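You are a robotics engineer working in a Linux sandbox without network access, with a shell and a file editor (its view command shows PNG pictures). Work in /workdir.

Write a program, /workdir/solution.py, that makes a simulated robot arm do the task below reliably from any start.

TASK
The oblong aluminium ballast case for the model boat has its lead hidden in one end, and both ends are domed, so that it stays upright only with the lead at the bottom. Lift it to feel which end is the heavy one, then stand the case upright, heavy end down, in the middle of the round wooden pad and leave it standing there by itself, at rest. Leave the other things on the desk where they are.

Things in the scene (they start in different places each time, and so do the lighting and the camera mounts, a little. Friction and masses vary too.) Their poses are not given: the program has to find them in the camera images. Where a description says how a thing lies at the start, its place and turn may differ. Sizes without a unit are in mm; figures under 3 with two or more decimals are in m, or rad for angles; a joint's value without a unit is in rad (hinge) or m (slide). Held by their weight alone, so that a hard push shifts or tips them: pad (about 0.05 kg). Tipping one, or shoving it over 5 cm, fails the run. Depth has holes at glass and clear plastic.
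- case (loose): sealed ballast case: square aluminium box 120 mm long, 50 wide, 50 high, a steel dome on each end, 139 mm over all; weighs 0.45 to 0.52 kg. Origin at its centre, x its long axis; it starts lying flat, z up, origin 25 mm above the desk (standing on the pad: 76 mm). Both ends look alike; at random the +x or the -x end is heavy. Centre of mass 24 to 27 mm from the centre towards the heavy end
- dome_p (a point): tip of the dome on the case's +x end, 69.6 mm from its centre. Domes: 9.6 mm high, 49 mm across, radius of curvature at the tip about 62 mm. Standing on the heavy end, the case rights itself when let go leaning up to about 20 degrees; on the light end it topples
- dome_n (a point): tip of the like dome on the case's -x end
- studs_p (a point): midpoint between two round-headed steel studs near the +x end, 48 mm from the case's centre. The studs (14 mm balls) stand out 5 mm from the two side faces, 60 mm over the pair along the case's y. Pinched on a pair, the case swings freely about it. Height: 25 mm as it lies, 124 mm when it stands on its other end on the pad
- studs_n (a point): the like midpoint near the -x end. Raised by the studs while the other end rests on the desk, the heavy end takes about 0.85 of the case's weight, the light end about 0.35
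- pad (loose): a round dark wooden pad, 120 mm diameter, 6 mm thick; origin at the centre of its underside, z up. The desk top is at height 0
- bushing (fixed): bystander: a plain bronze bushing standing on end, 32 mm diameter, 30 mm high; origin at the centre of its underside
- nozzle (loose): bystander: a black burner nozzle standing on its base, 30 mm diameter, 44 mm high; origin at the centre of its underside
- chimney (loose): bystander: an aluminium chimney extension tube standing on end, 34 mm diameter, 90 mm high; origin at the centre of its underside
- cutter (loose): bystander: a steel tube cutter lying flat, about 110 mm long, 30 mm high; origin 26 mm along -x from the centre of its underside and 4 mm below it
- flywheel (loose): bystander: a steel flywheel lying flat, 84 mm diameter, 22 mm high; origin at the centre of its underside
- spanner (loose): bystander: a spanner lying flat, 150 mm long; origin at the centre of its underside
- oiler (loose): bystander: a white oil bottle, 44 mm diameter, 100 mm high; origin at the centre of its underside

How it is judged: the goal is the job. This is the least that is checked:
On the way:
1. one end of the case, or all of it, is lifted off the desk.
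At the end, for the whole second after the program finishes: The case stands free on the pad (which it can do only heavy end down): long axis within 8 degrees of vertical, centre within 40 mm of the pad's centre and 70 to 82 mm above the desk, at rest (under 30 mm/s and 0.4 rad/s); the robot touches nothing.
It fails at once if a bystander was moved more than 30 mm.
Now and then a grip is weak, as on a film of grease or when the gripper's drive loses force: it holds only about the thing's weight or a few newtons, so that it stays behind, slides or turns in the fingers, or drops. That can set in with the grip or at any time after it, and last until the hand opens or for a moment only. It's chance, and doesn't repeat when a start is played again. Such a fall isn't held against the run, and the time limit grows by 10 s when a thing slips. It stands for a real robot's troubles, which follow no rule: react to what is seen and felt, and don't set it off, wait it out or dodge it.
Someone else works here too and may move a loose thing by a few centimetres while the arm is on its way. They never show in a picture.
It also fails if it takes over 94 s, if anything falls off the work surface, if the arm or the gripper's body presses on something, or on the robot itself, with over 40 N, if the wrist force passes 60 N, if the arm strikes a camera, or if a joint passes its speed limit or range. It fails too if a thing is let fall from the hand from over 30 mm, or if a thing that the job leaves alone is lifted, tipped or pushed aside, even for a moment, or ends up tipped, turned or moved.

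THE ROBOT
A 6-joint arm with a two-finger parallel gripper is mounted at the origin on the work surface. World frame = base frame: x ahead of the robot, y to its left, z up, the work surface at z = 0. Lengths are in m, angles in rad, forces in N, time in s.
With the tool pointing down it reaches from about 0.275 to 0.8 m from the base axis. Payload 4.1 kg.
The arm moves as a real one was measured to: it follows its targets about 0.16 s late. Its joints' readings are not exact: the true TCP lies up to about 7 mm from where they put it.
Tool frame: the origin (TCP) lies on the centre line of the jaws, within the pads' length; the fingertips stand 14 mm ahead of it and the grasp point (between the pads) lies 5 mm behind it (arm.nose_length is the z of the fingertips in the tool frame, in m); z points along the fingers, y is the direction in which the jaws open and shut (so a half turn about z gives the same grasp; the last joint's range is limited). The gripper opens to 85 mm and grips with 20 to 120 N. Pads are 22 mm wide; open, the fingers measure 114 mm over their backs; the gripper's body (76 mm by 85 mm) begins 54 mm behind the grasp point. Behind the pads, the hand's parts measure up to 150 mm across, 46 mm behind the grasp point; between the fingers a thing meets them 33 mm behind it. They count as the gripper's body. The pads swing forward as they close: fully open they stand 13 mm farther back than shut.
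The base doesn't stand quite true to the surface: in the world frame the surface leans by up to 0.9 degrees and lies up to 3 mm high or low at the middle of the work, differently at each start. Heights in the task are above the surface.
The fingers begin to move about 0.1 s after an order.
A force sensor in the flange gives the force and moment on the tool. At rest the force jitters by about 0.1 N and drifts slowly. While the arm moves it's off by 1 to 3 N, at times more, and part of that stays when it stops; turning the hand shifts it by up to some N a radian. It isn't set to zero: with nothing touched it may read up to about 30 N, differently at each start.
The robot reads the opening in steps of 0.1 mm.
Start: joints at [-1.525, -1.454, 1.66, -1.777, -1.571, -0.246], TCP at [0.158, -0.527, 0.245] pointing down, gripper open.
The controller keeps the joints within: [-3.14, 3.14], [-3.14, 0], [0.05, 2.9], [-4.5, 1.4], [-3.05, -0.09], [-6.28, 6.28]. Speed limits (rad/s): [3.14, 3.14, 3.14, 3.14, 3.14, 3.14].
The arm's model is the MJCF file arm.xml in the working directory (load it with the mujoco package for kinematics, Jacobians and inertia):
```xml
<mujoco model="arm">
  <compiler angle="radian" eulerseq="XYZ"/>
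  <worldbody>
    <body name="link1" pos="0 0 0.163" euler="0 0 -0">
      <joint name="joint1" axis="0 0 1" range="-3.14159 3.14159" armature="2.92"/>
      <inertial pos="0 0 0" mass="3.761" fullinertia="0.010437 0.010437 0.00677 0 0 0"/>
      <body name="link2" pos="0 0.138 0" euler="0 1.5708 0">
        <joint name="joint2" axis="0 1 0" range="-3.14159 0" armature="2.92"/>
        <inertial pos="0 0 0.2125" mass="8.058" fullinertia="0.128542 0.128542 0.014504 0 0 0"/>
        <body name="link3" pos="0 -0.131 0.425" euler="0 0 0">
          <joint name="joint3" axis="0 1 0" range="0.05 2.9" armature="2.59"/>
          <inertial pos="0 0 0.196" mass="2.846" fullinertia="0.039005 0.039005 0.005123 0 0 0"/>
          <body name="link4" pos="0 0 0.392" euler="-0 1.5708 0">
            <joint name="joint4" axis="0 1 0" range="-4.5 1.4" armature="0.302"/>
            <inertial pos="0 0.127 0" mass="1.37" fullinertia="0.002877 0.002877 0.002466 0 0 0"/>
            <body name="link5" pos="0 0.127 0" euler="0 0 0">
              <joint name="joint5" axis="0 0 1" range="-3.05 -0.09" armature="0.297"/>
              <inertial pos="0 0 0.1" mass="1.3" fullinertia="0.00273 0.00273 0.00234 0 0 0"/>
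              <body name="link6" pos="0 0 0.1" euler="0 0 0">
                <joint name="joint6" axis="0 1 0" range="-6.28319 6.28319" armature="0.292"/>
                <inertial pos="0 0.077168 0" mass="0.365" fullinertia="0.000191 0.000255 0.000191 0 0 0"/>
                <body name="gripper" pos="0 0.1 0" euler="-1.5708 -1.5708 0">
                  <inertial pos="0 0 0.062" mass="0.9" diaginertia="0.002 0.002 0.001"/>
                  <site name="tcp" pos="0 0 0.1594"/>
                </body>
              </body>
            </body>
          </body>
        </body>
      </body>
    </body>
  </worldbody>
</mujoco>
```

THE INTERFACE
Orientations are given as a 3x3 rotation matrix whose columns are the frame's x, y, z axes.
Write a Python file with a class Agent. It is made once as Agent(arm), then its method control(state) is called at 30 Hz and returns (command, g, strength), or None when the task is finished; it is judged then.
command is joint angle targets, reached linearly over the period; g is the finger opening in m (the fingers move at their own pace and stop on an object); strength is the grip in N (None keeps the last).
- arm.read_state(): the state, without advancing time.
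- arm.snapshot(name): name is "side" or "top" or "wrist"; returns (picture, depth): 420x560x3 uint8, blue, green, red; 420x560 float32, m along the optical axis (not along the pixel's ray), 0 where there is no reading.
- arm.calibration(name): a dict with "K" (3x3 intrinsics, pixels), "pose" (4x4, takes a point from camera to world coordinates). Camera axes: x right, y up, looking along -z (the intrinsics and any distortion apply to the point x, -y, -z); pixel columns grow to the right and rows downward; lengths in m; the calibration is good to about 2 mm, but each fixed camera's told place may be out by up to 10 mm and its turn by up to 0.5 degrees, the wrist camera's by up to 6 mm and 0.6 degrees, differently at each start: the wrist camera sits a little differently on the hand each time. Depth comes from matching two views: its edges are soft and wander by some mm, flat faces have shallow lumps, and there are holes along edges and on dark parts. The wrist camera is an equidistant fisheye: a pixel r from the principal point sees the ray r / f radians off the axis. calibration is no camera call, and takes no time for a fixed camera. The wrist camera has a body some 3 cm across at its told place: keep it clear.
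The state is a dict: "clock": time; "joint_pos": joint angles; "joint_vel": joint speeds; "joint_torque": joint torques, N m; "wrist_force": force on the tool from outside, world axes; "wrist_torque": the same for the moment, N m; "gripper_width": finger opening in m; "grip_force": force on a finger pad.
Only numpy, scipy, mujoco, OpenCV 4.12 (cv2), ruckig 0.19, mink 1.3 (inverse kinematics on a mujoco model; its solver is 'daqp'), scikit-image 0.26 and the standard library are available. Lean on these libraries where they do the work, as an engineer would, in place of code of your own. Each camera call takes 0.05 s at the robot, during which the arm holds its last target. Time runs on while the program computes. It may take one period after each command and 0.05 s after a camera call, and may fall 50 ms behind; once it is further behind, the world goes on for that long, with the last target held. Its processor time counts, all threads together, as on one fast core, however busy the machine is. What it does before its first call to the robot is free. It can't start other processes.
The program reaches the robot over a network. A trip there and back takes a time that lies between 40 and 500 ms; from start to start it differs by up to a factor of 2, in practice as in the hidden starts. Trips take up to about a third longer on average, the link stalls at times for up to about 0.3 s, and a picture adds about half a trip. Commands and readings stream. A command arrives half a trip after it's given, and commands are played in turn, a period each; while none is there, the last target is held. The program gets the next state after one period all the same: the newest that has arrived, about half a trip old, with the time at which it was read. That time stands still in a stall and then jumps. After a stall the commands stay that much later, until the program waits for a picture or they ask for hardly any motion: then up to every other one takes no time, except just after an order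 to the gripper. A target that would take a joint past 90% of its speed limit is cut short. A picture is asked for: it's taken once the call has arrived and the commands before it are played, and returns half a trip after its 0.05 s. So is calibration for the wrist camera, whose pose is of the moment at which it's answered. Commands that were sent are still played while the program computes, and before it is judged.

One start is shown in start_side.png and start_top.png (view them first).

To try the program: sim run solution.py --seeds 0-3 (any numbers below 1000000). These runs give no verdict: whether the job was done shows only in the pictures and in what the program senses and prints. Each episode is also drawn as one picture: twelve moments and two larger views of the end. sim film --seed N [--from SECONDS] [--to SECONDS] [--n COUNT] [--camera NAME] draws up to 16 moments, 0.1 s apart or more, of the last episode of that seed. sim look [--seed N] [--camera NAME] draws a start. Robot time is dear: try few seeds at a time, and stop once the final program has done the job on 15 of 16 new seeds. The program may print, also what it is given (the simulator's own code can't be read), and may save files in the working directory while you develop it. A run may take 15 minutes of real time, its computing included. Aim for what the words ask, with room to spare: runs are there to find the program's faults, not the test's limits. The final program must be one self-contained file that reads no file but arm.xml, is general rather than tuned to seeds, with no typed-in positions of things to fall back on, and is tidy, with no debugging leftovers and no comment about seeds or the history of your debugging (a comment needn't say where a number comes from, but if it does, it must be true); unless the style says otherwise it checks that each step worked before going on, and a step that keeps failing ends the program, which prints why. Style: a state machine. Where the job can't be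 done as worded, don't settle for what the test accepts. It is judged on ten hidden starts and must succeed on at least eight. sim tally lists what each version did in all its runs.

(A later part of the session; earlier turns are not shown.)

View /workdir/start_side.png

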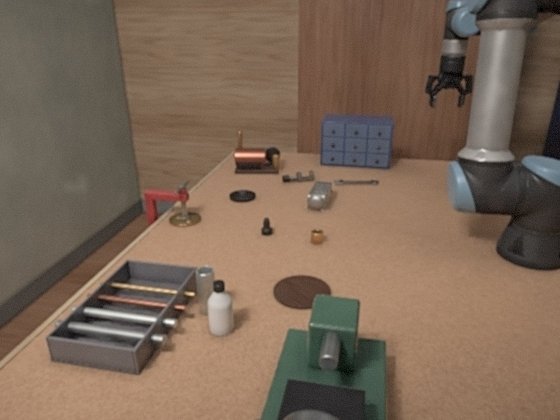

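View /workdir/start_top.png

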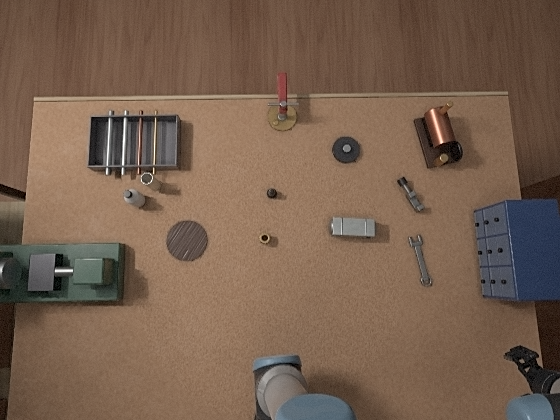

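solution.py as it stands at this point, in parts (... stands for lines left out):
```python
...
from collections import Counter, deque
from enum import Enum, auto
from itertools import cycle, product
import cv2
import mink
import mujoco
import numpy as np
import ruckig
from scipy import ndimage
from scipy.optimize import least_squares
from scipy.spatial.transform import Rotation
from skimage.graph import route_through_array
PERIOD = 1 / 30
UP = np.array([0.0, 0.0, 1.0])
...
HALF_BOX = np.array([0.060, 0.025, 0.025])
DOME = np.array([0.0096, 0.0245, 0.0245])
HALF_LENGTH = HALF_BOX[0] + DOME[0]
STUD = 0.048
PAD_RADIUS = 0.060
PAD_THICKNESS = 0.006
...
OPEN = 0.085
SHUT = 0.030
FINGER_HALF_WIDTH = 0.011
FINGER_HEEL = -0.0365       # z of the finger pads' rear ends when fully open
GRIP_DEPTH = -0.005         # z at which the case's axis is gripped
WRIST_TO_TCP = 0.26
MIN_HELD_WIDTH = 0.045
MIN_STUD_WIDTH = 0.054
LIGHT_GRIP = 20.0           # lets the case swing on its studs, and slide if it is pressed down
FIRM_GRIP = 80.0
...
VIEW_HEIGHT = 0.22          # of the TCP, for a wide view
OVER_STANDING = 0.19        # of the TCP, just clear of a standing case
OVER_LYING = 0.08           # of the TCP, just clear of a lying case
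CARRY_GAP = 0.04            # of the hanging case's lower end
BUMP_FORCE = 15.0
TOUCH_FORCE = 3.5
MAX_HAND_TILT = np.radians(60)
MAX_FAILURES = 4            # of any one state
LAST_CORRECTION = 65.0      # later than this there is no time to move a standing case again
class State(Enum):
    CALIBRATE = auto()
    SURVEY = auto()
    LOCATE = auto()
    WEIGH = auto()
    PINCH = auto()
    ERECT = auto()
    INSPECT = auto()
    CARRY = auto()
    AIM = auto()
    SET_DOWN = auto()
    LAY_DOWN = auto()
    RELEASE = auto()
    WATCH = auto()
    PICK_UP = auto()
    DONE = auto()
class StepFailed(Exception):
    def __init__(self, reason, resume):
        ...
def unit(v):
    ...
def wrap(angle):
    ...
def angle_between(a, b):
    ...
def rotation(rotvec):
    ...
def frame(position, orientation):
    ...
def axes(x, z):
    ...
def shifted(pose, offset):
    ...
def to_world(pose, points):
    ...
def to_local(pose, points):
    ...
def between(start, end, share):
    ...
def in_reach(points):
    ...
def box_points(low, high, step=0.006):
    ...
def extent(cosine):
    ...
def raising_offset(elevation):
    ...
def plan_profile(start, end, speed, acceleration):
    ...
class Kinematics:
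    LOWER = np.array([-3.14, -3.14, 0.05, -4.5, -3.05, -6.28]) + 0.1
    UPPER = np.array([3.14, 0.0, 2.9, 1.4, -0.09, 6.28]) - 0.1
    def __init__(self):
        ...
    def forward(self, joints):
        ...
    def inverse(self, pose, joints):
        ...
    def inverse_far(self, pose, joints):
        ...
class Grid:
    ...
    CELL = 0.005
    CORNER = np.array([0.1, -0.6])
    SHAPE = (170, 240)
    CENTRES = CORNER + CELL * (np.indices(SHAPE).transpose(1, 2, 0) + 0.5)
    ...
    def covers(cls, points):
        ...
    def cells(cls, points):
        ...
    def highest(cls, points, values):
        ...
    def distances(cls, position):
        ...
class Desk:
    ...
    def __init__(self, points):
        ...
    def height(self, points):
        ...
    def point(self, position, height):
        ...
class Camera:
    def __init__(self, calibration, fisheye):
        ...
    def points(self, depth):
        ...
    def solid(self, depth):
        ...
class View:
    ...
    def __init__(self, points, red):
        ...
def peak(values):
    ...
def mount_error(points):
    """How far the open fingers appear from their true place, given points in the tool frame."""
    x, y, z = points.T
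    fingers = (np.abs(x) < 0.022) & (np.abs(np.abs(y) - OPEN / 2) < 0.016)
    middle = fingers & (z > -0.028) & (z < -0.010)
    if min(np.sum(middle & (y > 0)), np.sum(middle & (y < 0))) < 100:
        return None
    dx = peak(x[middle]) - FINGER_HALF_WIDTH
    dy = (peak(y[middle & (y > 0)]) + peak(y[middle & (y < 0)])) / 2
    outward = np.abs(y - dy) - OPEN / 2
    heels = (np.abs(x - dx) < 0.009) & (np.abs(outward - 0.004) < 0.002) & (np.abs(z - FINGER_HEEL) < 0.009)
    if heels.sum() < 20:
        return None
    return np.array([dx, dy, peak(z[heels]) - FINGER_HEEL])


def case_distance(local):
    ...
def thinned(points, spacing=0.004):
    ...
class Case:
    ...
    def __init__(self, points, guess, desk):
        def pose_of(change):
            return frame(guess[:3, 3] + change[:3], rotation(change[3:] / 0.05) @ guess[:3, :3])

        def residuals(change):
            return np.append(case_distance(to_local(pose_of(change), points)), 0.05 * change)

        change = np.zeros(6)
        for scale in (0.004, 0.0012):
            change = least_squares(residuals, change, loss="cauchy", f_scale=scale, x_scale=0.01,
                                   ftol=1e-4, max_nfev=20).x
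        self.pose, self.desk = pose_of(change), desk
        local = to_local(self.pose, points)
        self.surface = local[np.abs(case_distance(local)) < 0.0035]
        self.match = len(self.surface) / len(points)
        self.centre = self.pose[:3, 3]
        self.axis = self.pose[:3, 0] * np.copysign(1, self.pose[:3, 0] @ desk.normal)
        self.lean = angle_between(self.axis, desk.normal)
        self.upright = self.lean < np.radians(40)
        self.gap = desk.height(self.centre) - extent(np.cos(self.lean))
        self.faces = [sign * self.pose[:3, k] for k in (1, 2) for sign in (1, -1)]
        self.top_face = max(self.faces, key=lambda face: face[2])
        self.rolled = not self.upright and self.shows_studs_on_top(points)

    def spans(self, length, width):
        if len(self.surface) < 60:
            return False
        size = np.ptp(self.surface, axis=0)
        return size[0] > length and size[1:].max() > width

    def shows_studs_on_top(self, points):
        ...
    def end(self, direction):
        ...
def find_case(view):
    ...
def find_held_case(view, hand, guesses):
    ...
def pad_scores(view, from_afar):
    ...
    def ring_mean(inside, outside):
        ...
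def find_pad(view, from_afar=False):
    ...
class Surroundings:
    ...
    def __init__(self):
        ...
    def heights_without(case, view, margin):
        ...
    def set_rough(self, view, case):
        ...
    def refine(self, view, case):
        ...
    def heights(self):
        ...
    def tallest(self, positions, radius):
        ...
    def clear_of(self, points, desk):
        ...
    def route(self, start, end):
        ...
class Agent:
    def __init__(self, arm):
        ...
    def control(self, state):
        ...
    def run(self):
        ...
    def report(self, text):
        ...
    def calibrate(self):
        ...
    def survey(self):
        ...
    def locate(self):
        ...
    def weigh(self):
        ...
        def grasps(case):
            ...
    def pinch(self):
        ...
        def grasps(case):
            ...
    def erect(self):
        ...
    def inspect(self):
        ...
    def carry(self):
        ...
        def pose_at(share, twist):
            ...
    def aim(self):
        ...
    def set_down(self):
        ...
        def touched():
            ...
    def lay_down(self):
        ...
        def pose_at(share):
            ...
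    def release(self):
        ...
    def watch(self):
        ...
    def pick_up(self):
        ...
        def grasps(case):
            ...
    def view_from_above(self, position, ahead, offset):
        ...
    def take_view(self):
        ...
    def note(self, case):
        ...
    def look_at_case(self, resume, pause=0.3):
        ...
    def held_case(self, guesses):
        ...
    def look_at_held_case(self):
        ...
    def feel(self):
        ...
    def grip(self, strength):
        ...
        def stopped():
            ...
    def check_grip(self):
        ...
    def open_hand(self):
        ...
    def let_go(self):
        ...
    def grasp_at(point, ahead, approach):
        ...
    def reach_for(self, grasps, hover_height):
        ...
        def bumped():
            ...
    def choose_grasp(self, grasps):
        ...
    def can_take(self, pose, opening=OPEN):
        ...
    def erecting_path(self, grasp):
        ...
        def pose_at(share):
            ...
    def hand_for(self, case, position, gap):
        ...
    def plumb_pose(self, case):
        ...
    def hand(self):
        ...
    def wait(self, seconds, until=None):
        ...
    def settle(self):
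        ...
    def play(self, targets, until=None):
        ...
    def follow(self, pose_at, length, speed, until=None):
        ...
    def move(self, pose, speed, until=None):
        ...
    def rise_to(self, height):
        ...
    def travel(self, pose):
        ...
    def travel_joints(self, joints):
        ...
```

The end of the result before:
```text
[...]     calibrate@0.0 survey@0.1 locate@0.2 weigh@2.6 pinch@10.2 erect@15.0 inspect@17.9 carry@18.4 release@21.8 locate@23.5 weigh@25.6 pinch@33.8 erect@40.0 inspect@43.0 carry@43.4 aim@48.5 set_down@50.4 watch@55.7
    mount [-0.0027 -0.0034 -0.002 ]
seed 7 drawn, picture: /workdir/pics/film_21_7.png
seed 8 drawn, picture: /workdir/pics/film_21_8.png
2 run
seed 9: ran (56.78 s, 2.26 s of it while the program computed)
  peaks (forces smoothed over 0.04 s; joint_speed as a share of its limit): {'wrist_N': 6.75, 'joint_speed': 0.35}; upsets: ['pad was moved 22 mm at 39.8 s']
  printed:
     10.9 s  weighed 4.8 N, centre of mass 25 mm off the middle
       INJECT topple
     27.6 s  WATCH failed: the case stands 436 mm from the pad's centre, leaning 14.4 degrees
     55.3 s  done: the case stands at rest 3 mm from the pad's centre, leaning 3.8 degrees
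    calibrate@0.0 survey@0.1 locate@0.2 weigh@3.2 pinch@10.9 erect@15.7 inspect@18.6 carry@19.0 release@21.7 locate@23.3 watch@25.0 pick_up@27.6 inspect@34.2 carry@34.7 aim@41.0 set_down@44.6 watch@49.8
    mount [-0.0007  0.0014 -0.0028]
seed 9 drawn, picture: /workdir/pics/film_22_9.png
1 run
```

```bash
cd /workdir; sim film --seed 8 --from 35 --to 60 --n 16 --camera side; cat solution.py | sed -n '/^class Agent/,$p'
```

View /workdir/pics/film_21_8.png

```text
picture: /workdir/pics/part_1_8.png
class Agent:
    def __init__(self, arm):
        self.kinematics = Kinematics()
        self.surroundings = Surroundings()
        self.arm = arm
        self.top_camera = Camera(arm.calibration("top"), fisheye=False)
        self.wrist_camera = Camera(arm.calibration("wrist"), fisheye=True)
        self.state = arm.read_state()
        self.readings = deque([self.state], maxlen=12)
        self.home = np.array(self.state["joint_pos"])
        self.joints, self.opening, self.strength = self.home, OPEN, LIGHT_GRIP
        self.wrist_camera.pose = np.linalg.inv(self.hand) @ self.wrist_camera.pose
        self.view = None        # the last picture
        self.case = None        # as last seen
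        self.spot = None        # where to look for it
        self.pad = None         # the pad's centre, as last seen
        self.heavy = None       # direction of the lying case's heavy end, once weighed
        self.held_width = None
        self.free_opening = OPEN  # as wide as there is room for at the last grasp
        self.machine = self.run()

    def control(self, state):
        self.state = state
        if state["clock"] > self.readings[-1]["clock"]:
            self.readings.append(state)
        try:
            next(self.machine)
        except StopIteration:
            return None
        return self.joints, self.opening, self.strength

    def run(self):
        failures = Counter()
        state = State.CALIBRATE
        while state is not State.DONE:
            try:
                state = yield from getattr(self, state.name.lower())()
            except StepFailed as failure:
                failures[state] += 1
                self.report(f"{state.name} failed: {failure}")
                if failures[state] >= MAX_FAILURES:
                    self.report(f"giving up: {state.name} failed {MAX_FAILURES} times")
                    return
                state = failure.resume

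    def report(self, text):
        print(f"{self.state['clock']:5.1f} s  {text}")

    # ---- states

    def calibrate(self):
        """Correct the wrist camera's told place by where it sees the open fingers."""
        yield
        _, depth = self.arm.snapshot("wrist")
        error = mount_error(self.wrist_camera.points(depth)[depth > 0])
        if error is None or np.linalg.norm(error) > 0.011:
            raise StepFailed("the wrist camera doesn't show the fingers", State.CALIBRATE)
        self.wrist_camera.pose[:3, 3] -= error
        return State.SURVEY

    def survey(self):
        """With the arm out of the way, find the case and the pad in the top camera."""
        if not np.allclose(self.joints, self.home):
            yield from self.rise_to(VIEW_HEIGHT)
            yield from self.travel_joints(self.home)
        yield
        picture, depth = self.arm.snapshot("top")
        depth = cv2.medianBlur(depth, 3)
        solid = self.top_camera.solid(depth)
        self.view = View(self.top_camera.points(depth)[solid], picture[solid, 2])
        case = find_case(self.view)
        if self.pad is None:
            self.pad = find_pad(self.view, from_afar=True)
        if case is None or self.pad is None:
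            raise StepFailed(f"the {'case' if case is None else 'pad'} isn't to be seen", State.SURVEY)
        self.case, self.spot = case, case.centre
        self.surroundings.set_rough(self.view, case)
        return State.LOCATE

    def locate(self):
        """Look at the case from above and choose what to do with it."""
        ahead = self.hand[:3, 0] if self.case.upright else self.case.end(self.hand[:3, 0])
        yield from self.view_from_above(self.spot, ahead, [0.04, 0, 0])
        yield from self.look_at_case(resume=State.SURVEY)
        return State.WATCH if self.case.upright else State.WEIGH

    def weigh(self):
        """Lift the case by its middle: the moment at the wrist points to the heavy end."""
        def grasps(case):
            ahead = case.end(self.hand[:3, 0])
            return [self.grasp_at(case.centre, sign * ahead, -case.top_face) for sign in (1, -1)]

        grasp = yield from self.reach_for(grasps, OVER_LYING)
        yield from self.grip(LIGHT_GRIP)
        yield from self.move(shifted(grasp, 0.012 * UP), 0.03)
        yield from self.settle()
        force, moment = yield from self.feel()
        case = self.held_case([frame(GRIP_DEPTH * UP, np.eye(3))])
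        lifted = 0.0 if case is None else np.clip(case.gap - self.case.gap, 0, 0.012)
        yield from self.move(shifted(self.hand, (0.0005 - lifted) * UP), 0.03)
        yield from self.open_hand()
        empty_force, empty_moment = yield from self.feel()

        weight = (empty_force - force)[2]
        if lifted < 0.004 or not 2.5 < weight < 7.5:
            raise StepFailed(f"the case didn't come clear of the desk ({weight:.1f} N)", State.WEIGH)
        along = case.end(grasp[:3, 0])
        offset = (moment - empty_moment) @ np.cross(UP, along) / weight - (case.centre - grasp[:3, 3]) @ along
        if not 0.010 < abs(offset) < 0.045:
            raise StepFailed(f"unclear balance ({1000 * offset:.0f} mm)", State.WEIGH)
        self.heavy = along * np.sign(offset)
        self.report(f"weighed {weight:.1f} N, centre of mass {1000 * abs(offset):.0f} mm off the middle")
        return State.PINCH

    def pinch(self):
        """Grip the light end with the camera over the heavy one. A case that has rolled onto its
        studs can't swing in the fingers, so it is gripped aslant, for the hand to turn it."""
        def grasps(case):
            self.heavy = case.end(self.heavy)
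            point = case.centre - STUD * self.heavy
            if not case.rolled:
                return [self.grasp_at(point, self.heavy, -case.top_face)]
            slanted = [self.grasp_at(point, self.heavy, np.sin(a) * self.heavy - np.cos(a) * case.top_face)
                       for a in np.radians([45, 30, 60, 20])]
            return [grasp for grasp in slanted
                    if all(self.can_take(self.erecting_path(grasp)(share)) for share in (0.5, 0.75, 1))]

        yield from self.reach_for(grasps, OVER_LYING)
        yield from self.grip(FIRM_GRIP if self.case.rolled else LIGHT_GRIP)
        if not self.case.rolled and self.held_width < MIN_STUD_WIDTH:
            yield from self.open_hand()
            raise StepFailed("the fingers missed the studs", State.PINCH)
        return State.ERECT

    def erect(self):
        """Bring the light end up over the heavy one, until the case hangs clear of the desk."""
        yield from self.follow(self.erecting_path(self.hand), 0.17, 0.07, self.check_grip)
        return State.INSPECT

    def inspect(self):
        """See how the case hangs. If it doesn't come upright by itself, tilt the hand."""
        for _ in range(3):
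            case = yield from self.look_at_held_case()
            if case.lean < np.radians(15):
                break
            plumb = self.plumb_pose(case)
            propped = case.gap < 0.01 and case.lean > np.radians(35)
            if propped or angle_between(-plumb[:3, 2], UP) > MAX_HAND_TILT:
                raise StepFailed("the case didn't swing upright", State.LAY_DOWN)
            yield from self.move(plumb, 0.1, self.check_grip)
        else:
            raise StepFailed("the case keeps swinging", State.INSPECT)
        self.strength = LIGHT_GRIP
        across, _, along = to_local(self.hand, case.centre + STUD * case.axis)
        if along > 0.005 or abs(across) > 0.008:
            raise StepFailed("the case has slid to the edge of the fingers", State.SET_DOWN)
        return State.CARRY

    def carry(self):
        """Take the hanging case to the pad, low and round the bystanders."""
        desk, hand = self.case.desk, self.hand
        path = self.surroundings.route(hand[:3, 3], self.pad)
        travelled = np.append(0, np.cumsum(np.linalg.norm(np.diff(path, axis=0), axis=1) + 1e-9))
        gap = max(CARRY_GAP, self.surroundings.tallest(path, 0.05) + 0.02)
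        height = desk.height(hand[:3, 3]) + gap - self.case.gap

        def pose_at(share, twist):
            position = np.array([np.interp(share * travelled[-1], travelled, c) for c in path.T])
            return frame(desk.point(position, height), rotation(share * twist * desk.normal) @ hand[:3, :3])

        for twist in np.radians([0, 45, -45, 90, -90, 135, -135]):
            *on_the_way, end = [pose_at(share, twist) for share in np.linspace(0, 1, 9)[1:]]
            placing, leaving = shifted(end, (PAD_THICKNESS - gap) * UP), shifted(end, 0.03 * UP - 0.05 * end[:3, 2])
            if all(map(self.can_take, [placing, leaving, end, *on_the_way])):
                break
        else:
            raise StepFailed("no way to the pad with the case held like this", State.SET_DOWN)
        yield from self.move(pose_at(0, twist), 0.08, self.check_grip)
        yield from self.follow(lambda share: pose_at(share, twist),
                               max(travelled[-1], 0.15 * abs(twist)), 0.1, self.check_grip)
        return State.AIM

    def aim(self):
        """Bring the case plumb over the pad's centre, wherever that is now."""
        for _ in range(6):
            case = yield from self.look_at_held_case()
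            pad = find_pad(self.view)
            if pad is None:
                back = self.hand[:3, 0] * [-0.03, -0.03, 0]
                yield from self.move(shifted(self.hand, back + 0.02 * UP), 0.08, self.check_grip)
                raise StepFailed("the pad isn't to be seen", State.AIM)
            self.pad = pad
            miss = np.linalg.norm((pad - case.centre)[:2])
            if miss > 0.05:
                raise StepFailed("the pad has been moved", State.CARRY)
            if miss < 0.004 and case.lean < np.radians(2) and case.gap < 0.025:
                return State.SET_DOWN
            yield from self.move(self.hand_for(case, pad, PAD_THICKNESS + 0.012), 0.05, self.check_grip)
        raise StepFailed("the case won't hang steady over the pad", State.SET_DOWN)

    def set_down(self):
        """Lower the plumb case until what is under it takes its weight."""
        case = self.case
        if case.lean > np.radians(3):
            yield from self.move(self.plumb_pose(case), 0.05, self.check_grip)
            case = yield from self.look_at_held_case()
        on_pad = np.linalg.norm((self.pad - case.centre)[:2]) < PAD_RADIUS
        ground = PAD_THICKNESS if on_pad else 0
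        drop = case.gap - ground
        hanging = (yield from self.feel())[0][2]

        def touched():
            self.check_grip()
            return self.state["wrist_force"][2] - hanging > TOUCH_FORCE

        near, floor = (shifted(self.hand, (margin - drop) * UP) for margin in (0.003, -0.008))
        felt = drop > 0.004 and (yield from self.move(near, 0.015, touched))
        for _ in range(3):
            if felt or (yield from self.move(floor, 0.003, touched)):
                # The commands have run ahead of the readings: go back to where the touch was felt.
                overshoot = self.kinematics.forward(self.state["joint_pos"])[2, 3] - self.hand[2, 3]
                yield from self.move(shifted(self.hand, overshoot * UP), 0.01)
            felt = False
            yield from self.settle()
            if (yield from self.feel())[0][2] - hanging > 0.6 * TOUCH_FORCE:
                break
        else:
            case = yield from self.look_at_held_case()
            if case.gap > ground + 0.002:
                raise StepFailed("nothing took the case's weight", State.SET_DOWN)
        yield from self.let_go()
        return State.WATCH

    def lay_down(self):
        """Put a case that can't be made to hang upright back on its side."""
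        case, start = self.case, self.hand
        heavy = unit(-case.axis * [1, 1, 0])
        elevation = np.pi / 2 - case.lean
        yield from self.settle()
        empty = (yield from self.feel())[0]

        def pose_at(share):
            forward, up = np.subtract(raising_offset(elevation * (1 - share)), raising_offset(elevation))
            return shifted(start, forward * heavy + (up - case.gap * share) * UP)

        self.strength = LIGHT_GRIP
        yield from self.follow(pose_at, 0.12 * elevation + abs(case.gap), 0.025,
                               lambda: np.linalg.norm(self.state["wrist_force"] - empty) > BUMP_FORCE)
        return State.RELEASE

    def release(self):
        """Get the hand clear and start over from wherever the case has ended up."""
        self.spot = self.hand[:3, 3]
        yield from self.let_go()
        return State.LOCATE

    def watch(self):
        """Wait until the standing case has stopped rocking, and check where it stands."""
        ahead = max(self.case.faces, key=lambda face: face @ self.hand[:3, 0])
        yield from self.view_from_above(self.case.centre, ahead, [0, 0.11, 0])  # two sides show
        yield from self.wait(0.25)
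        sightings = deque(maxlen=4)
        pauses = cycle((0.03, 0.23, 0.1))  # uneven, so as not to keep step with the rocking
        deadline = self.state["clock"] + 12
        while len(sightings) < 4 or np.ptp(sightings, axis=0).max() > np.radians(1.5):
            if self.state["clock"] > deadline:
                raise StepFailed("the case keeps rocking", State.LOCATE)
            case = yield from self.look_at_case(resume=State.LOCATE, pause=next(pauses))
            if not case.upright:
                raise StepFailed("the case has toppled", State.LOCATE)
            sightings.append(case.axis)
        pad = find_pad(self.view)
        miss = np.linalg.norm((self.pad - case.centre)[:2])
        summary = f"{1000 * miss:.0f} mm from the pad's centre, leaning {np.degrees(case.lean):.1f} degrees"
        if pad is not None and miss < 0.012 and case.lean < np.radians(6):
            self.report(f"done: the case stands at rest {summary}")
            return State.DONE
        if miss < PAD_RADIUS / 2 and self.state["clock"] > LAST_CORRECTION:
            self.report(f"no time left to do better: the case stands {summary}")
            return State.DONE
        raise StepFailed(f"the case stands {summary}", State.PICK_UP)

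    def pick_up(self):
        """Lift a standing case by its upper end."""
        def grasps(case):
            faces = sorted(case.faces, key=lambda face: -face @ self.hand[:3, 0])
            return [self.grasp_at(case.centre + STUD * case.axis, face, -case.axis) for face in faces]

        grasp = yield from self.reach_for(grasps, OVER_STANDING)
        yield from self.grip(LIGHT_GRIP)
        yield from self.move(shifted(grasp, (CARRY_GAP - self.case.gap) * UP), 0.06, self.check_grip)
        return State.INSPECT

    # ---- seeing

    def view_from_above(self, position, ahead, offset):
        """Go to viewing height, with the position at this offset in the tool frame."""
        orientation = axes(ahead, -UP)
        yield from self.rise_to(OVER_STANDING)
        yield from self.travel(frame(self.case.desk.point(position, VIEW_HEIGHT) - orientation @ offset,
                                     orientation))

    def take_view(self):
        """Take a wrist picture and leave the hand itself out of it."""
        picture, depth = self.arm.snapshot("wrist")
        self.state = self.arm.read_state()
        local = self.wrist_camera.points(depth)
        x, y, z = local.transpose(2, 0, 1)
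        fingers = (np.abs(y) > self.state["gripper_width"] / 2 - 0.001) & (z < 0.016) & (np.abs(x) < 0.016)
        own = (depth > 0) & (np.abs(y) < 0.09) & (np.abs(x) < 0.05) & (fingers | (z < -0.036))
        keep = self.wrist_camera.solid(depth) & (cv2.dilate(own.astype(np.uint8), np.ones((9, 9))) == 0)
        keep[::2] = False
        hand = self.kinematics.forward(self.state["joint_pos"])
        self.view = View(to_world(hand, local[keep]), picture[keep, 2])
        return hand

    def note(self, case):
        self.case, self.spot = case, case.centre
        self.surroundings.refine(self.view, case)
        pad = find_pad(self.view)
        if pad is not None:
            self.pad = pad

    def look_at_case(self, resume, pause=0.3):
        for _ in range(2):
            yield from self.wait(pause)
            self.take_view()
            case = find_case(self.view)
            if case is not None:
                self.note(case)
                return case
        raise StepFailed("the case isn't to be seen", resume)

    def held_case(self, guesses):
        hand = self.take_view()
        return find_held_case(self.view, hand, guesses)

    def look_at_held_case(self):
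        guesses = []
        for swing, slide in product(np.radians(np.arange(-20, 100, 5)), (0, 0.008, 0.016)):
            heavy = np.array([np.sin(swing), 0, np.cos(swing)])
            guesses.append(frame((GRIP_DEPTH + slide) * UP + STUD * heavy, axes(heavy, np.array([0, 1.0, 0]))))
        for _ in range(2):
            yield from self.wait(0.3)
            case = self.held_case(guesses)
            self.check_grip()
            if case is not None:
                self.note(case)
                return case
        raise StepFailed("the case isn't to be seen in the hand", State.INSPECT)

    # ---- feeling and gripping

    def feel(self):
        """The mean force and moment over a short while; the arm must be at rest."""
        samples = {}
        while len(samples) < 8:
            yield
            samples[self.state["clock"]] = [self.state["wrist_force"], self.state["wrist_torque"]]
        return np.mean(list(samples.values()), axis=0)

    def grip(self, strength):
        before = self.state["gripper_width"]
        self.opening, self.strength = SHUT, strength

        def stopped():
            widths = [reading["gripper_width"] for reading in self.readings][-5:]
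            return widths[-1] < before - 0.003 and np.ptp(widths) < 0.0003

        yield from self.wait(3.0, until=stopped)
        self.held_width = self.state["gripper_width"]
        if not MIN_HELD_WIDTH < self.held_width < 0.063:
            raise StepFailed(f"the fingers closed to {1000 * self.held_width:.0f} mm", State.RELEASE)

    def check_grip(self):
        width = self.state["gripper_width"]
        if width < MIN_HELD_WIDTH:
            raise StepFailed("the case slipped out of the fingers", State.RELEASE)
        if width < self.held_width - 0.004:
            self.held_width = width
            raise StepFailed("the studs slipped off the fingers", State.INSPECT)

    def open_hand(self):
        self.opening = self.free_opening
        if not (yield from self.wait(4.0, until=lambda: self.state["gripper_width"] > self.opening - 0.003)):
            raise StepFailed("the fingers don't open", State.RELEASE)

    def let_go(self):
        """Open the hand and draw it back from the case."""
        yield from self.open_hand()
        back = -self.hand[:3, 2]
        rise = OVER_STANDING - self.case.desk.height(self.hand[:3, 3])
        if rise > 0.004:
            yield from self.move(shifted(self.hand, rise * UP + 0.03 * back * [1, 1, 0]), 0.12)

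    @staticmethod
    def grasp_at(point, ahead, approach):
        return frame(point - GRIP_DEPTH * approach, axes(ahead, approach))

    def reach_for(self, grasps, hover_height):
        """Put the open fingers round the case. grasps(case) lists the tool poses that would do,
        best first. The case is looked at again from just above, as it may have been moved."""
        upright = self.case.upright
        for look in range(5):
            grasp, opening = self.choose_grasp(grasps(self.case))
            height = max(hover_height, self.surroundings.tallest(grasp[:3, 3], 0.075) + 0.025)
            hover = frame(self.case.desk.point(grasp[:3, 3], height), axes(grasp[:3, 0], -UP))
            if look and np.linalg.norm((hover - self.hand)[:2, 3]) < 0.008 and hover[:3, 0] @ self.hand[:3, 0] > 0.98:
                break
            yield from self.rise_to(height)
            yield from self.travel(hover)
            before = self.case
            case = yield from self.look_at_case(resume=State.LOCATE)
            if case.upright != upright or abs(case.axis @ before.axis) < 0.7:
                raise StepFailed("the case has turned", State.LOCATE)
        else:
            raise StepFailed("the case doesn't stay put", State.LOCATE)

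        self.opening = self.free_opening = opening
        above = shifted(grasp, grasp[:3, 2] * (self.hand[2, 3] - grasp[2, 3]) / grasp[2, 2])
        yield from self.move(above, 0.15)
        free = np.median([reading["wrist_force"] for reading in self.readings], axis=0)

        def bumped():
            return np.linalg.norm(self.state["wrist_force"] - free) > BUMP_FORCE

        blocked = yield from self.move(grasp, 0.06, bumped)
        if not blocked:
            yield from self.settle()
        if blocked or bumped():
            yield from self.move(above, 0.15)
            raise StepFailed("the hand bumped into something", State.RELEASE)
        return grasp

    def choose_grasp(self, grasps):
        for opening, grasp in product((OPEN, 0.076, 0.068), grasps):
            if self.can_take(grasp, opening) and self.can_take(shifted(grasp, -0.07 * grasp[:3, 2]), opening):
                return grasp, opening
        raise StepFailed("no room for the hand at the case", State.LOCATE)

    def can_take(self, pose, opening=OPEN):
        """Whether the hand can take this pose clear of the bystanders, with the arm neither
        folded up at its base nor stretched out."""
        joints = self.kinematics.inverse_far(pose, self.joints)
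        wrist = to_world(pose, -WRIST_TO_TCP * UP)
        if joints is None or joints[2] < 0.5 or np.hypot(*wrist[:2]) < 0.25:
            return False
        finger = box_points([-0.011, opening / 2, -0.04], [0.011, opening / 2 + 0.015, 0.006])
        camera = self.wrist_camera.pose[:3, 3]
        points = np.vstack([finger, finger * [1, -1, 1],
                            box_points([-0.02, -0.075, -0.07], [0.02, 0.075, -0.045], 0.01),
                            box_points([-0.04, -0.045, -0.16], [0.04, 0.045, -0.059], 0.012),
                            box_points([-0.06, -0.06, -0.32], [0.06, 0.06, -0.16], 0.02),
                            box_points(camera - 0.025, camera + 0.025, 0.012)])
        return self.surroundings.clear_of(to_world(pose, points), self.case.desk)

    def erecting_path(self, grasp):
        """The tool pose as a function of progress, from this grasp until the case hangs. The hand
        turns a rolled case all the way; on its studs the case swings the last part by itself."""
        rolled, heavy = self.case.rolled, unit(self.heavy * [1, 1, 0])
        last = np.radians(90 if rolled else 70)
        hanging = STUD + HALF_LENGTH + CARRY_GAP + GRIP_DEPTH
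        lift = hanging - self.case.desk.height(grasp[:3, 3]) - raising_offset(last)[1]
        turn = (last - np.arcsin(-self.heavy[2])) * np.cross(UP, heavy) * rolled

        def pose_at(share):
            forward, up = raising_offset(last * share)
            up += lift * (share if rolled else share ** 3)
            return frame(grasp[:3, 3] + forward * heavy + up * UP, rotation(share * turn) @ grasp[:3, :3])

        return pose_at

    def hand_for(self, case, position, gap):
        """The tool pose that holds the case plumb over this position, this far above the desk."""
        turn = Rotation.align_vectors([case.desk.normal], [case.axis])[0].as_matrix()
        centre = case.desk.point(position, HALF_LENGTH + gap)
        return frame(centre + turn @ (self.hand[:3, 3] - case.centre), turn @ self.hand[:3, :3])

    def plumb_pose(self, case):
        """The tool pose that holds the case plumb where it is, clear of the desk and the pad."""
        return self.hand_for(case, case.centre + STUD * case.axis, max(case.gap, PAD_THICKNESS + 0.006))

    # ---- moving; a move ends early and returns True once its condition `until` holds

    @property
    def hand(self):
        """The commanded tool pose."""
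        return self.kinematics.forward(self.joints)

    def wait(self, seconds, until=None):
        return (yield from self.play([self.joints] * round(seconds / PERIOD), until))

    def settle(self):
        """Let the arm finish moving and the readings catch up with it."""
        yield from self.wait(0.25)
        self.arm.calibration("wrist")  # answered only once the commands before it are played
        self.state = self.arm.read_state()

    def play(self, targets, until=None):
        for joints in targets:
            if until and until():
                return True
            self.joints = joints
            yield
        return False

    def follow(self, pose_at, length, speed, until=None):
        """Move the tool along pose_at(0..1), a path of about this length."""
        length = max(length, 1e-4)
        targets = [self.joints]
        for (distance,) in plan_profile([0], [length], [speed], [max(3 * speed, 0.1)]):
            joints = self.kinematics.inverse(pose_at(distance / length), targets[-1])
            if joints is None or np.abs(joints - targets[-1]).max() > 2.5 * PERIOD:
                holding = self.opening == SHUT
                raise StepFailed("the path is out of reach", State.INSPECT if holding else State.SURVEY)
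            targets.append(joints)
        return (yield from self.play(targets[1:], until))

    def move(self, pose, speed, until=None):
        start = self.hand
        turn = Rotation.from_matrix(pose[:3, :3] @ start[:3, :3].T).magnitude()
        length = max(np.linalg.norm((pose - start)[:3, 3]), 0.2 * turn)
        return (yield from self.follow(lambda share: between(start, pose, share), length, speed, until))

    def rise_to(self, height):
        rise = height - self.case.desk.height(self.hand[:3, 3])
        if rise > 0.004:
            yield from self.move(shifted(self.hand, rise * UP), 0.15)

    def travel(self, pose):
        joints = self.kinematics.inverse_far(pose, self.joints)
        if joints is None:
            raise StepFailed("the case is out of reach", State.SURVEY)
        self.opening = OPEN
        yield from self.travel_joints(joints)

    def travel_joints(self, joints):
        yield from self.play(plan_profile(self.joints, joints, [1.1] * 5 + [2.2], [1.8] * 5 + [5.0]))
```

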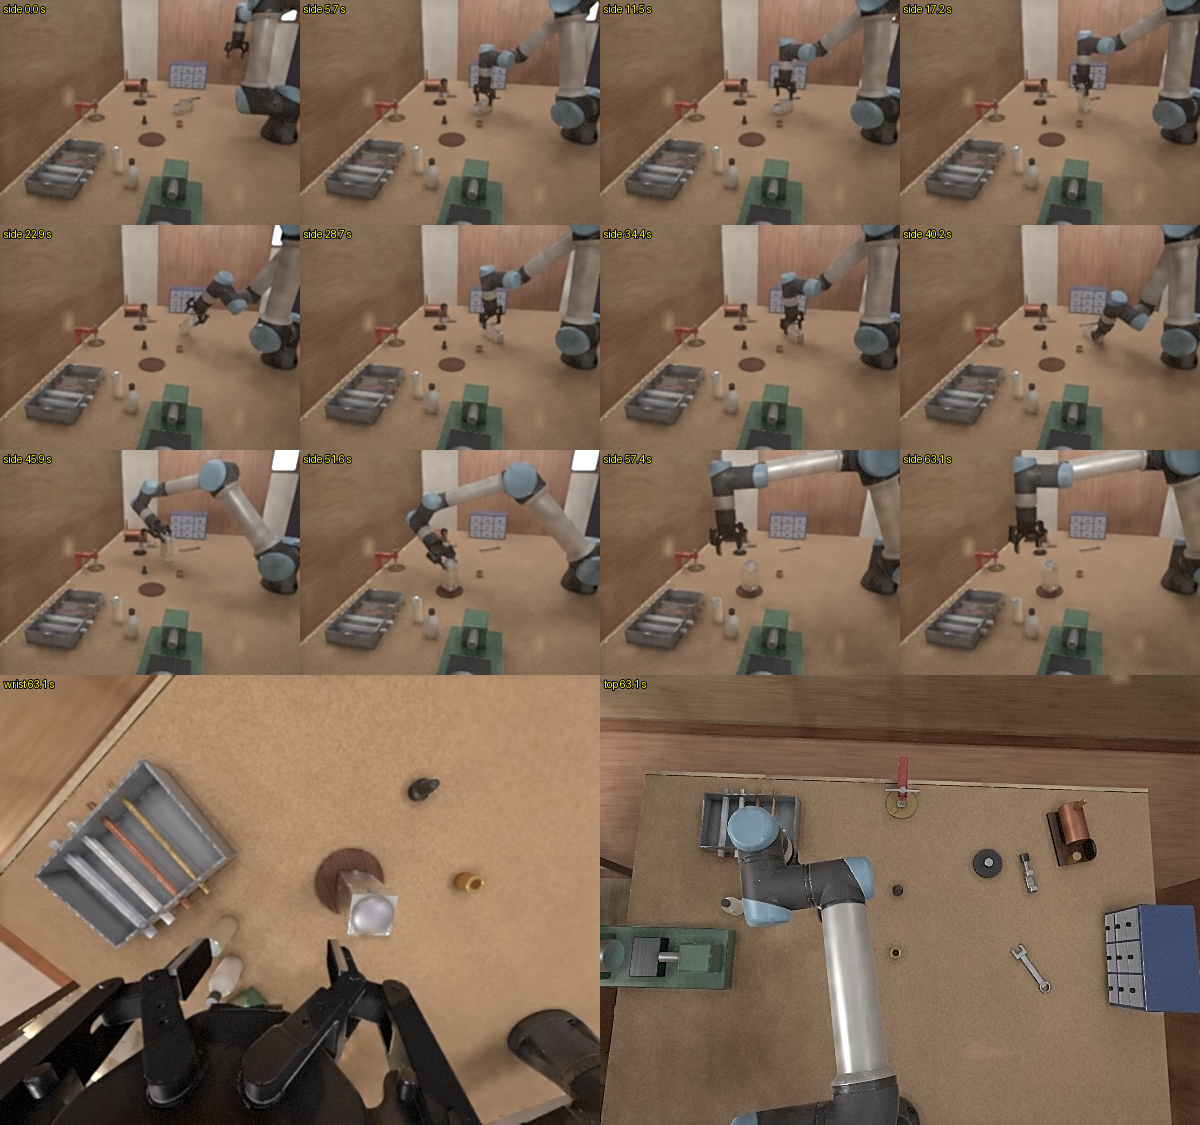

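```bash
cd /workdir; python - <<'E'
s=open('solution.py').read()
def rep(a,b):
    global s
    assert s.count(a)==1,(s.count(a),a)
    s=s.replace(a,b)
def block(a,b,new):
    global s
    i=s.index(a);j=s.index(b,i);s=s[:i]+new+s[j:]
rep("self.view_from_above(self.spot, ahead, [0.04, 0, 0])","self.view_from_above(self.spot, [ahead, -ahead], [0.04, 0, 0])")
rep("""        ahead = max(self.case.faces, key=lambda face: face @ self.hand[:3, 0])
        yield from self.view_from_above(self.case.centre, ahead, [0, 0.11, 0])  # two sides show
""","""        faces = self.case.faces_towards(self.hand[:3, 0])
        yield from self.view_from_above(self.case.centre, faces, [0, 0.11, 0])  # two sides show
""")
rep("""            faces = sorted(case.faces, key=lambda face: -face @ self.hand[:3, 0])
            return [self.grasp_at(case.centre + STUD * case.axis, face, -case.axis) for face in faces]
""","""            return [self.grasp_at(case.centre + STUD * case.axis, face, -case.axis)
                    for face in case.faces_towards(self.hand[:3, 0])]
""")
rep("""        self.faces = [sign * self.pose[:3, k] for k in (1, 2) for sign in (1, -1)]
        self.top_face = max(self.faces, key=lambda face: face[2])
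""","""        self.top_face = self.faces_towards(UP)[0]
""")
rep("    def spans(self",'''    def faces_towards(self, direction):
        """The normals of the four long faces, the nearest to this direction first."""
        faces = [sign * self.pose[:3, k] for k in (1, 2) for sign in (1, -1)]
        return sorted(faces, key=lambda face: -face @ direction)

    def spans(self''')
block("    def view_from_above(","    def take_view(",'''    def view_from_above(self, position, headings, offset):
        """Go to viewing height with the position at this offset in the tool frame, and with the
        tool's x axis along the first of these headings that the arm can take."""
        above = self.case.desk.point(position, VIEW_HEIGHT)
        orientations = [axes(heading, -UP) for heading in headings]
        poses = [frame(above - orientation @ offset, orientation) for orientation in orientations]
        yield from self.rise_to(OVER_STANDING)
        yield from self.travel(next(filter(self.can_take, poses), poses[0]))

''')
rep("""            placing, leaving = shifted(end, (PAD_THICKNESS - gap) * UP), shifted(end, 0.03 * UP - 0.05 * end[:3, 2])
""","""            placing = shifted(end, (PAD_THICKNESS - gap) * UP)
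            leaving = shifted(end, 0.03 * UP - 0.05 * end[:3, 2])
""")
rep("""            if look and np.linalg.norm((hover - self.hand)[:2, 3]) < 0.008 and hover[:3, 0] @ self.hand[:3, 0] > 0.98:
""","""            aligned = hover[:3, 0] @ self.hand[:3, 0] > 0.98
            if look and aligned and np.linalg.norm((hover - self.hand)[:2, 3]) < 0.008:
""")
rep("""        offset = (moment - empty_moment) @ np.cross(UP, along) / weight - (case.centre - grasp[:3, 3]) @ along
""","""        lever = (moment - empty_moment) @ np.cross(UP, along) / weight
        offset = lever - (case.centre - grasp[:3, 3]) @ along
""")
rep("""            if self.can_take(grasp, opening) and self.can_take(shifted(grasp, -0.07 * grasp[:3, 2]), opening):
""","""            approach = shifted(grasp, -0.07 * grasp[:3, 2])
            if self.can_take(grasp, opening) and self.can_take(approach, opening):
""")
rep("""    heels = (np.abs(x - dx) < 0.009) & (np.abs(outward - 0.004) < 0.002) & (np.abs(z - FINGER_HEEL) < 0.009)
""","""    heels = ((np.abs(x - dx) < 0.009) & (np.abs(outward - 0.004) < 0.002)
             & (np.abs(z - FINGER_HEEL) < 0.009))
""")
rep("""        empty = (yield from self.feel())[0]
""","""        resting = (yield from self.feel())[0]
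""");rep('''["wrist_force"] - empty)''','''["wrist_force"] - resting)''')
open('solution.py','w').write(s)
E
cat solution.py - > dev/s.py <<'E'

Base=Agent
class Agent(Base):
    def __init__(s,a): Base.__init__(s,a);s.m0=s.wrist_camera.pose[:3,3].copy()
    def locate(s):
        sc=pad_scores(s.view,True);far=Grid.distances(s.pad)>.06
        print('S',(1000*(s.m0-s.wrist_camera.pose[:3,3])).round(1),'case',s.case.centre.round(2),'m %.2f'%s.case.match,'pad',s.pad.round(2),'%.2f/%.2f'%(sc.max(),sc[far].max()),'room %.3f'%case_distance(to_local(s.case.pose,np.c_[Grid.CENTRES[s.surroundings.rough>.018],np.full((s.surroundings.rough>.018).sum(),s.case.centre[2])])).min())
        yield
        return State.DONE
E
sim run dev/s.py --seeds 20-39 | grep -E "S \[|fail|Err|giv"
cat solution.py dev/hooks.py - > dev/d.py <<'E'

Hooked=Agent
class Agent(Hooked):
    fired=False
    def erect(s):
        if s.fired: return (yield from Hooked.erect(s))
        s.fired=True;p=s.erecting_path(s.hand)
        yield from s.follow(lambda u:p(.55*u),.1,.07);return State.INSPECT
E
rm -f data/r_*; sim run dev/d.py --seeds 10
```

```text
    S [-0.7 -1.  -3. ] case [0.46 0.14 0.04] m 0.87 pad [ 0.49 -0.1   0.02] 0.74/0.27 room 0.079
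    S [ 0.5 -1.2 -2. ] case [ 0.47 -0.26  0.04] m 0.92 pad [0.46 0.17 0.02] 0.69/0.29 room 0.109
    S [-3.5 -0.6  0.2] case [ 0.63 -0.15  0.03] m 0.95 pad [0.5  0.23 0.01] 0.76/0.30 room 0.050
    S [-2.1 -0.7 -5.8] case [ 0.49 -0.16  0.03] m 0.90 pad [0.51 0.19 0.01] 0.77/0.29 room 0.092
    S [ 3.3 -5.5  0.8] case [0.63 0.15 0.02] m 0.90 pad [ 0.56 -0.25 -0.  ] 0.81/0.30 room 0.035
    S [-3.7 -4.6 -2. ] case [ 0.41 -0.26  0.02] m 0.93 pad [ 0.59  0.07 -0.  ] 0.68/0.25 room 0.142
    S [-5.7 -2.3 -2.4] case [ 0.57 -0.21  0.02] m 0.79 pad [0.57 0.27 0.  ] 0.70/0.30 room 0.075
    S [-1.1  2.2  1.4] case [0.61 0.33 0.03] m 0.90 pad [ 0.62 -0.26  0.01] 0.74/0.27 room 0.027
    S [ 0.9 -3.9  2.2] case [ 0.51 -0.13  0.03] m 0.87 pad [0.54 0.25 0.02] 0.65/0.27 room 0.036
    S [-4.3 -0.5 -4.2] case [ 0.63 -0.09  0.02] m 0.86 pad [ 0.47  0.13 -0.  ] 0.62/0.28 room 0.034
    S [-4.7 -0.8  1. ] case [ 0.42 -0.16  0.01] m 0.92 pad [ 0.56  0.24 -0.01] 0.71/0.31 room 0.077
    S [ 2.3  2.9 -1. ] case [0.61 0.12 0.02] m 0.85 pad [ 0.69 -0.19  0.  ] 0.75/0.31 room 0.083
    S [-0.5 -1.6 -3.8] case [0.64 0.2  0.03] m 0.90 pad [ 0.46 -0.19  0.01] 0.66/0.28 room 0.055
    S [ 4.5 -0.7 -0.2] case [0.54 0.1  0.02] m 0.91 pad [ 0.52 -0.09  0.  ] 0.77/0.32 room 0.048
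    S [-4.3 -3.5 -2.2] case [ 0.45 -0.18  0.02] m 0.91 pad [ 0.66  0.2  -0.  ] 0.65/0.29 room 0.057
    S [-4.7  0.1  2.8] case [0.43 0.23 0.04] m 0.90 pad [ 0.61 -0.19  0.02] 0.73/0.25 room 0.133
    S [-0.7  1.3  1.6] case [ 0.43 -0.29  0.03] m 0.95 pad [0.52 0.12 0.01] 0.70/0.34 room 0.129
    S [-3.1 -2.8  3.4] case [0.51 0.11 0.03] m 0.91 pad [ 0.65 -0.14  0.01] 0.73/0.23 room 0.080
    S [-4.1 -0.1 -2.4] case [ 0.51 -0.31  0.03] m 0.88 pad [0.49 0.22 0.  ] 0.73/0.31 room 0.076
    S [ 0.7  1.6 -0.2] case [0.51 0.15 0.03] m 0.90 pad [ 0.5  -0.07  0.  ] 0.64/0.31 room 0.064
seed 10: ran (65.19 s, 1.47 s of it while the program computed)
  peaks (forces smoothed over 0.04 s; joint_speed as a share of its limit): {'wrist_N': 5.78, 'joint_speed': 0.69}
  printed:
     10.5 s  weighed 4.5 N, centre of mass 20 mm off the middle
     19.2 s  INSPECT failed: the case didn't swing upright
     35.6 s  weighed 5.3 N, centre of mass 19 mm off the middle
     63.7 s  done: the case stands at rest 4 mm from the pad's centre, leaning 3.9 degrees
    calibrate@0.0 survey@0.1 locate@0.3 weigh@2.8 pinch@10.5 erect@16.8 inspect@18.8 lay_down@19.2 release@24.1 locate@26.3 weigh@27.7 pinch@35.6 erect@40.5 inspect@43.4 carry@43.9 aim@50.7 set_down@55.6 watch@61.0
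    mount [-0.0045 -0.0047  0.0016]
seed 10 drawn, picture: /workdir/pics/film_43_10.png
1 run
```

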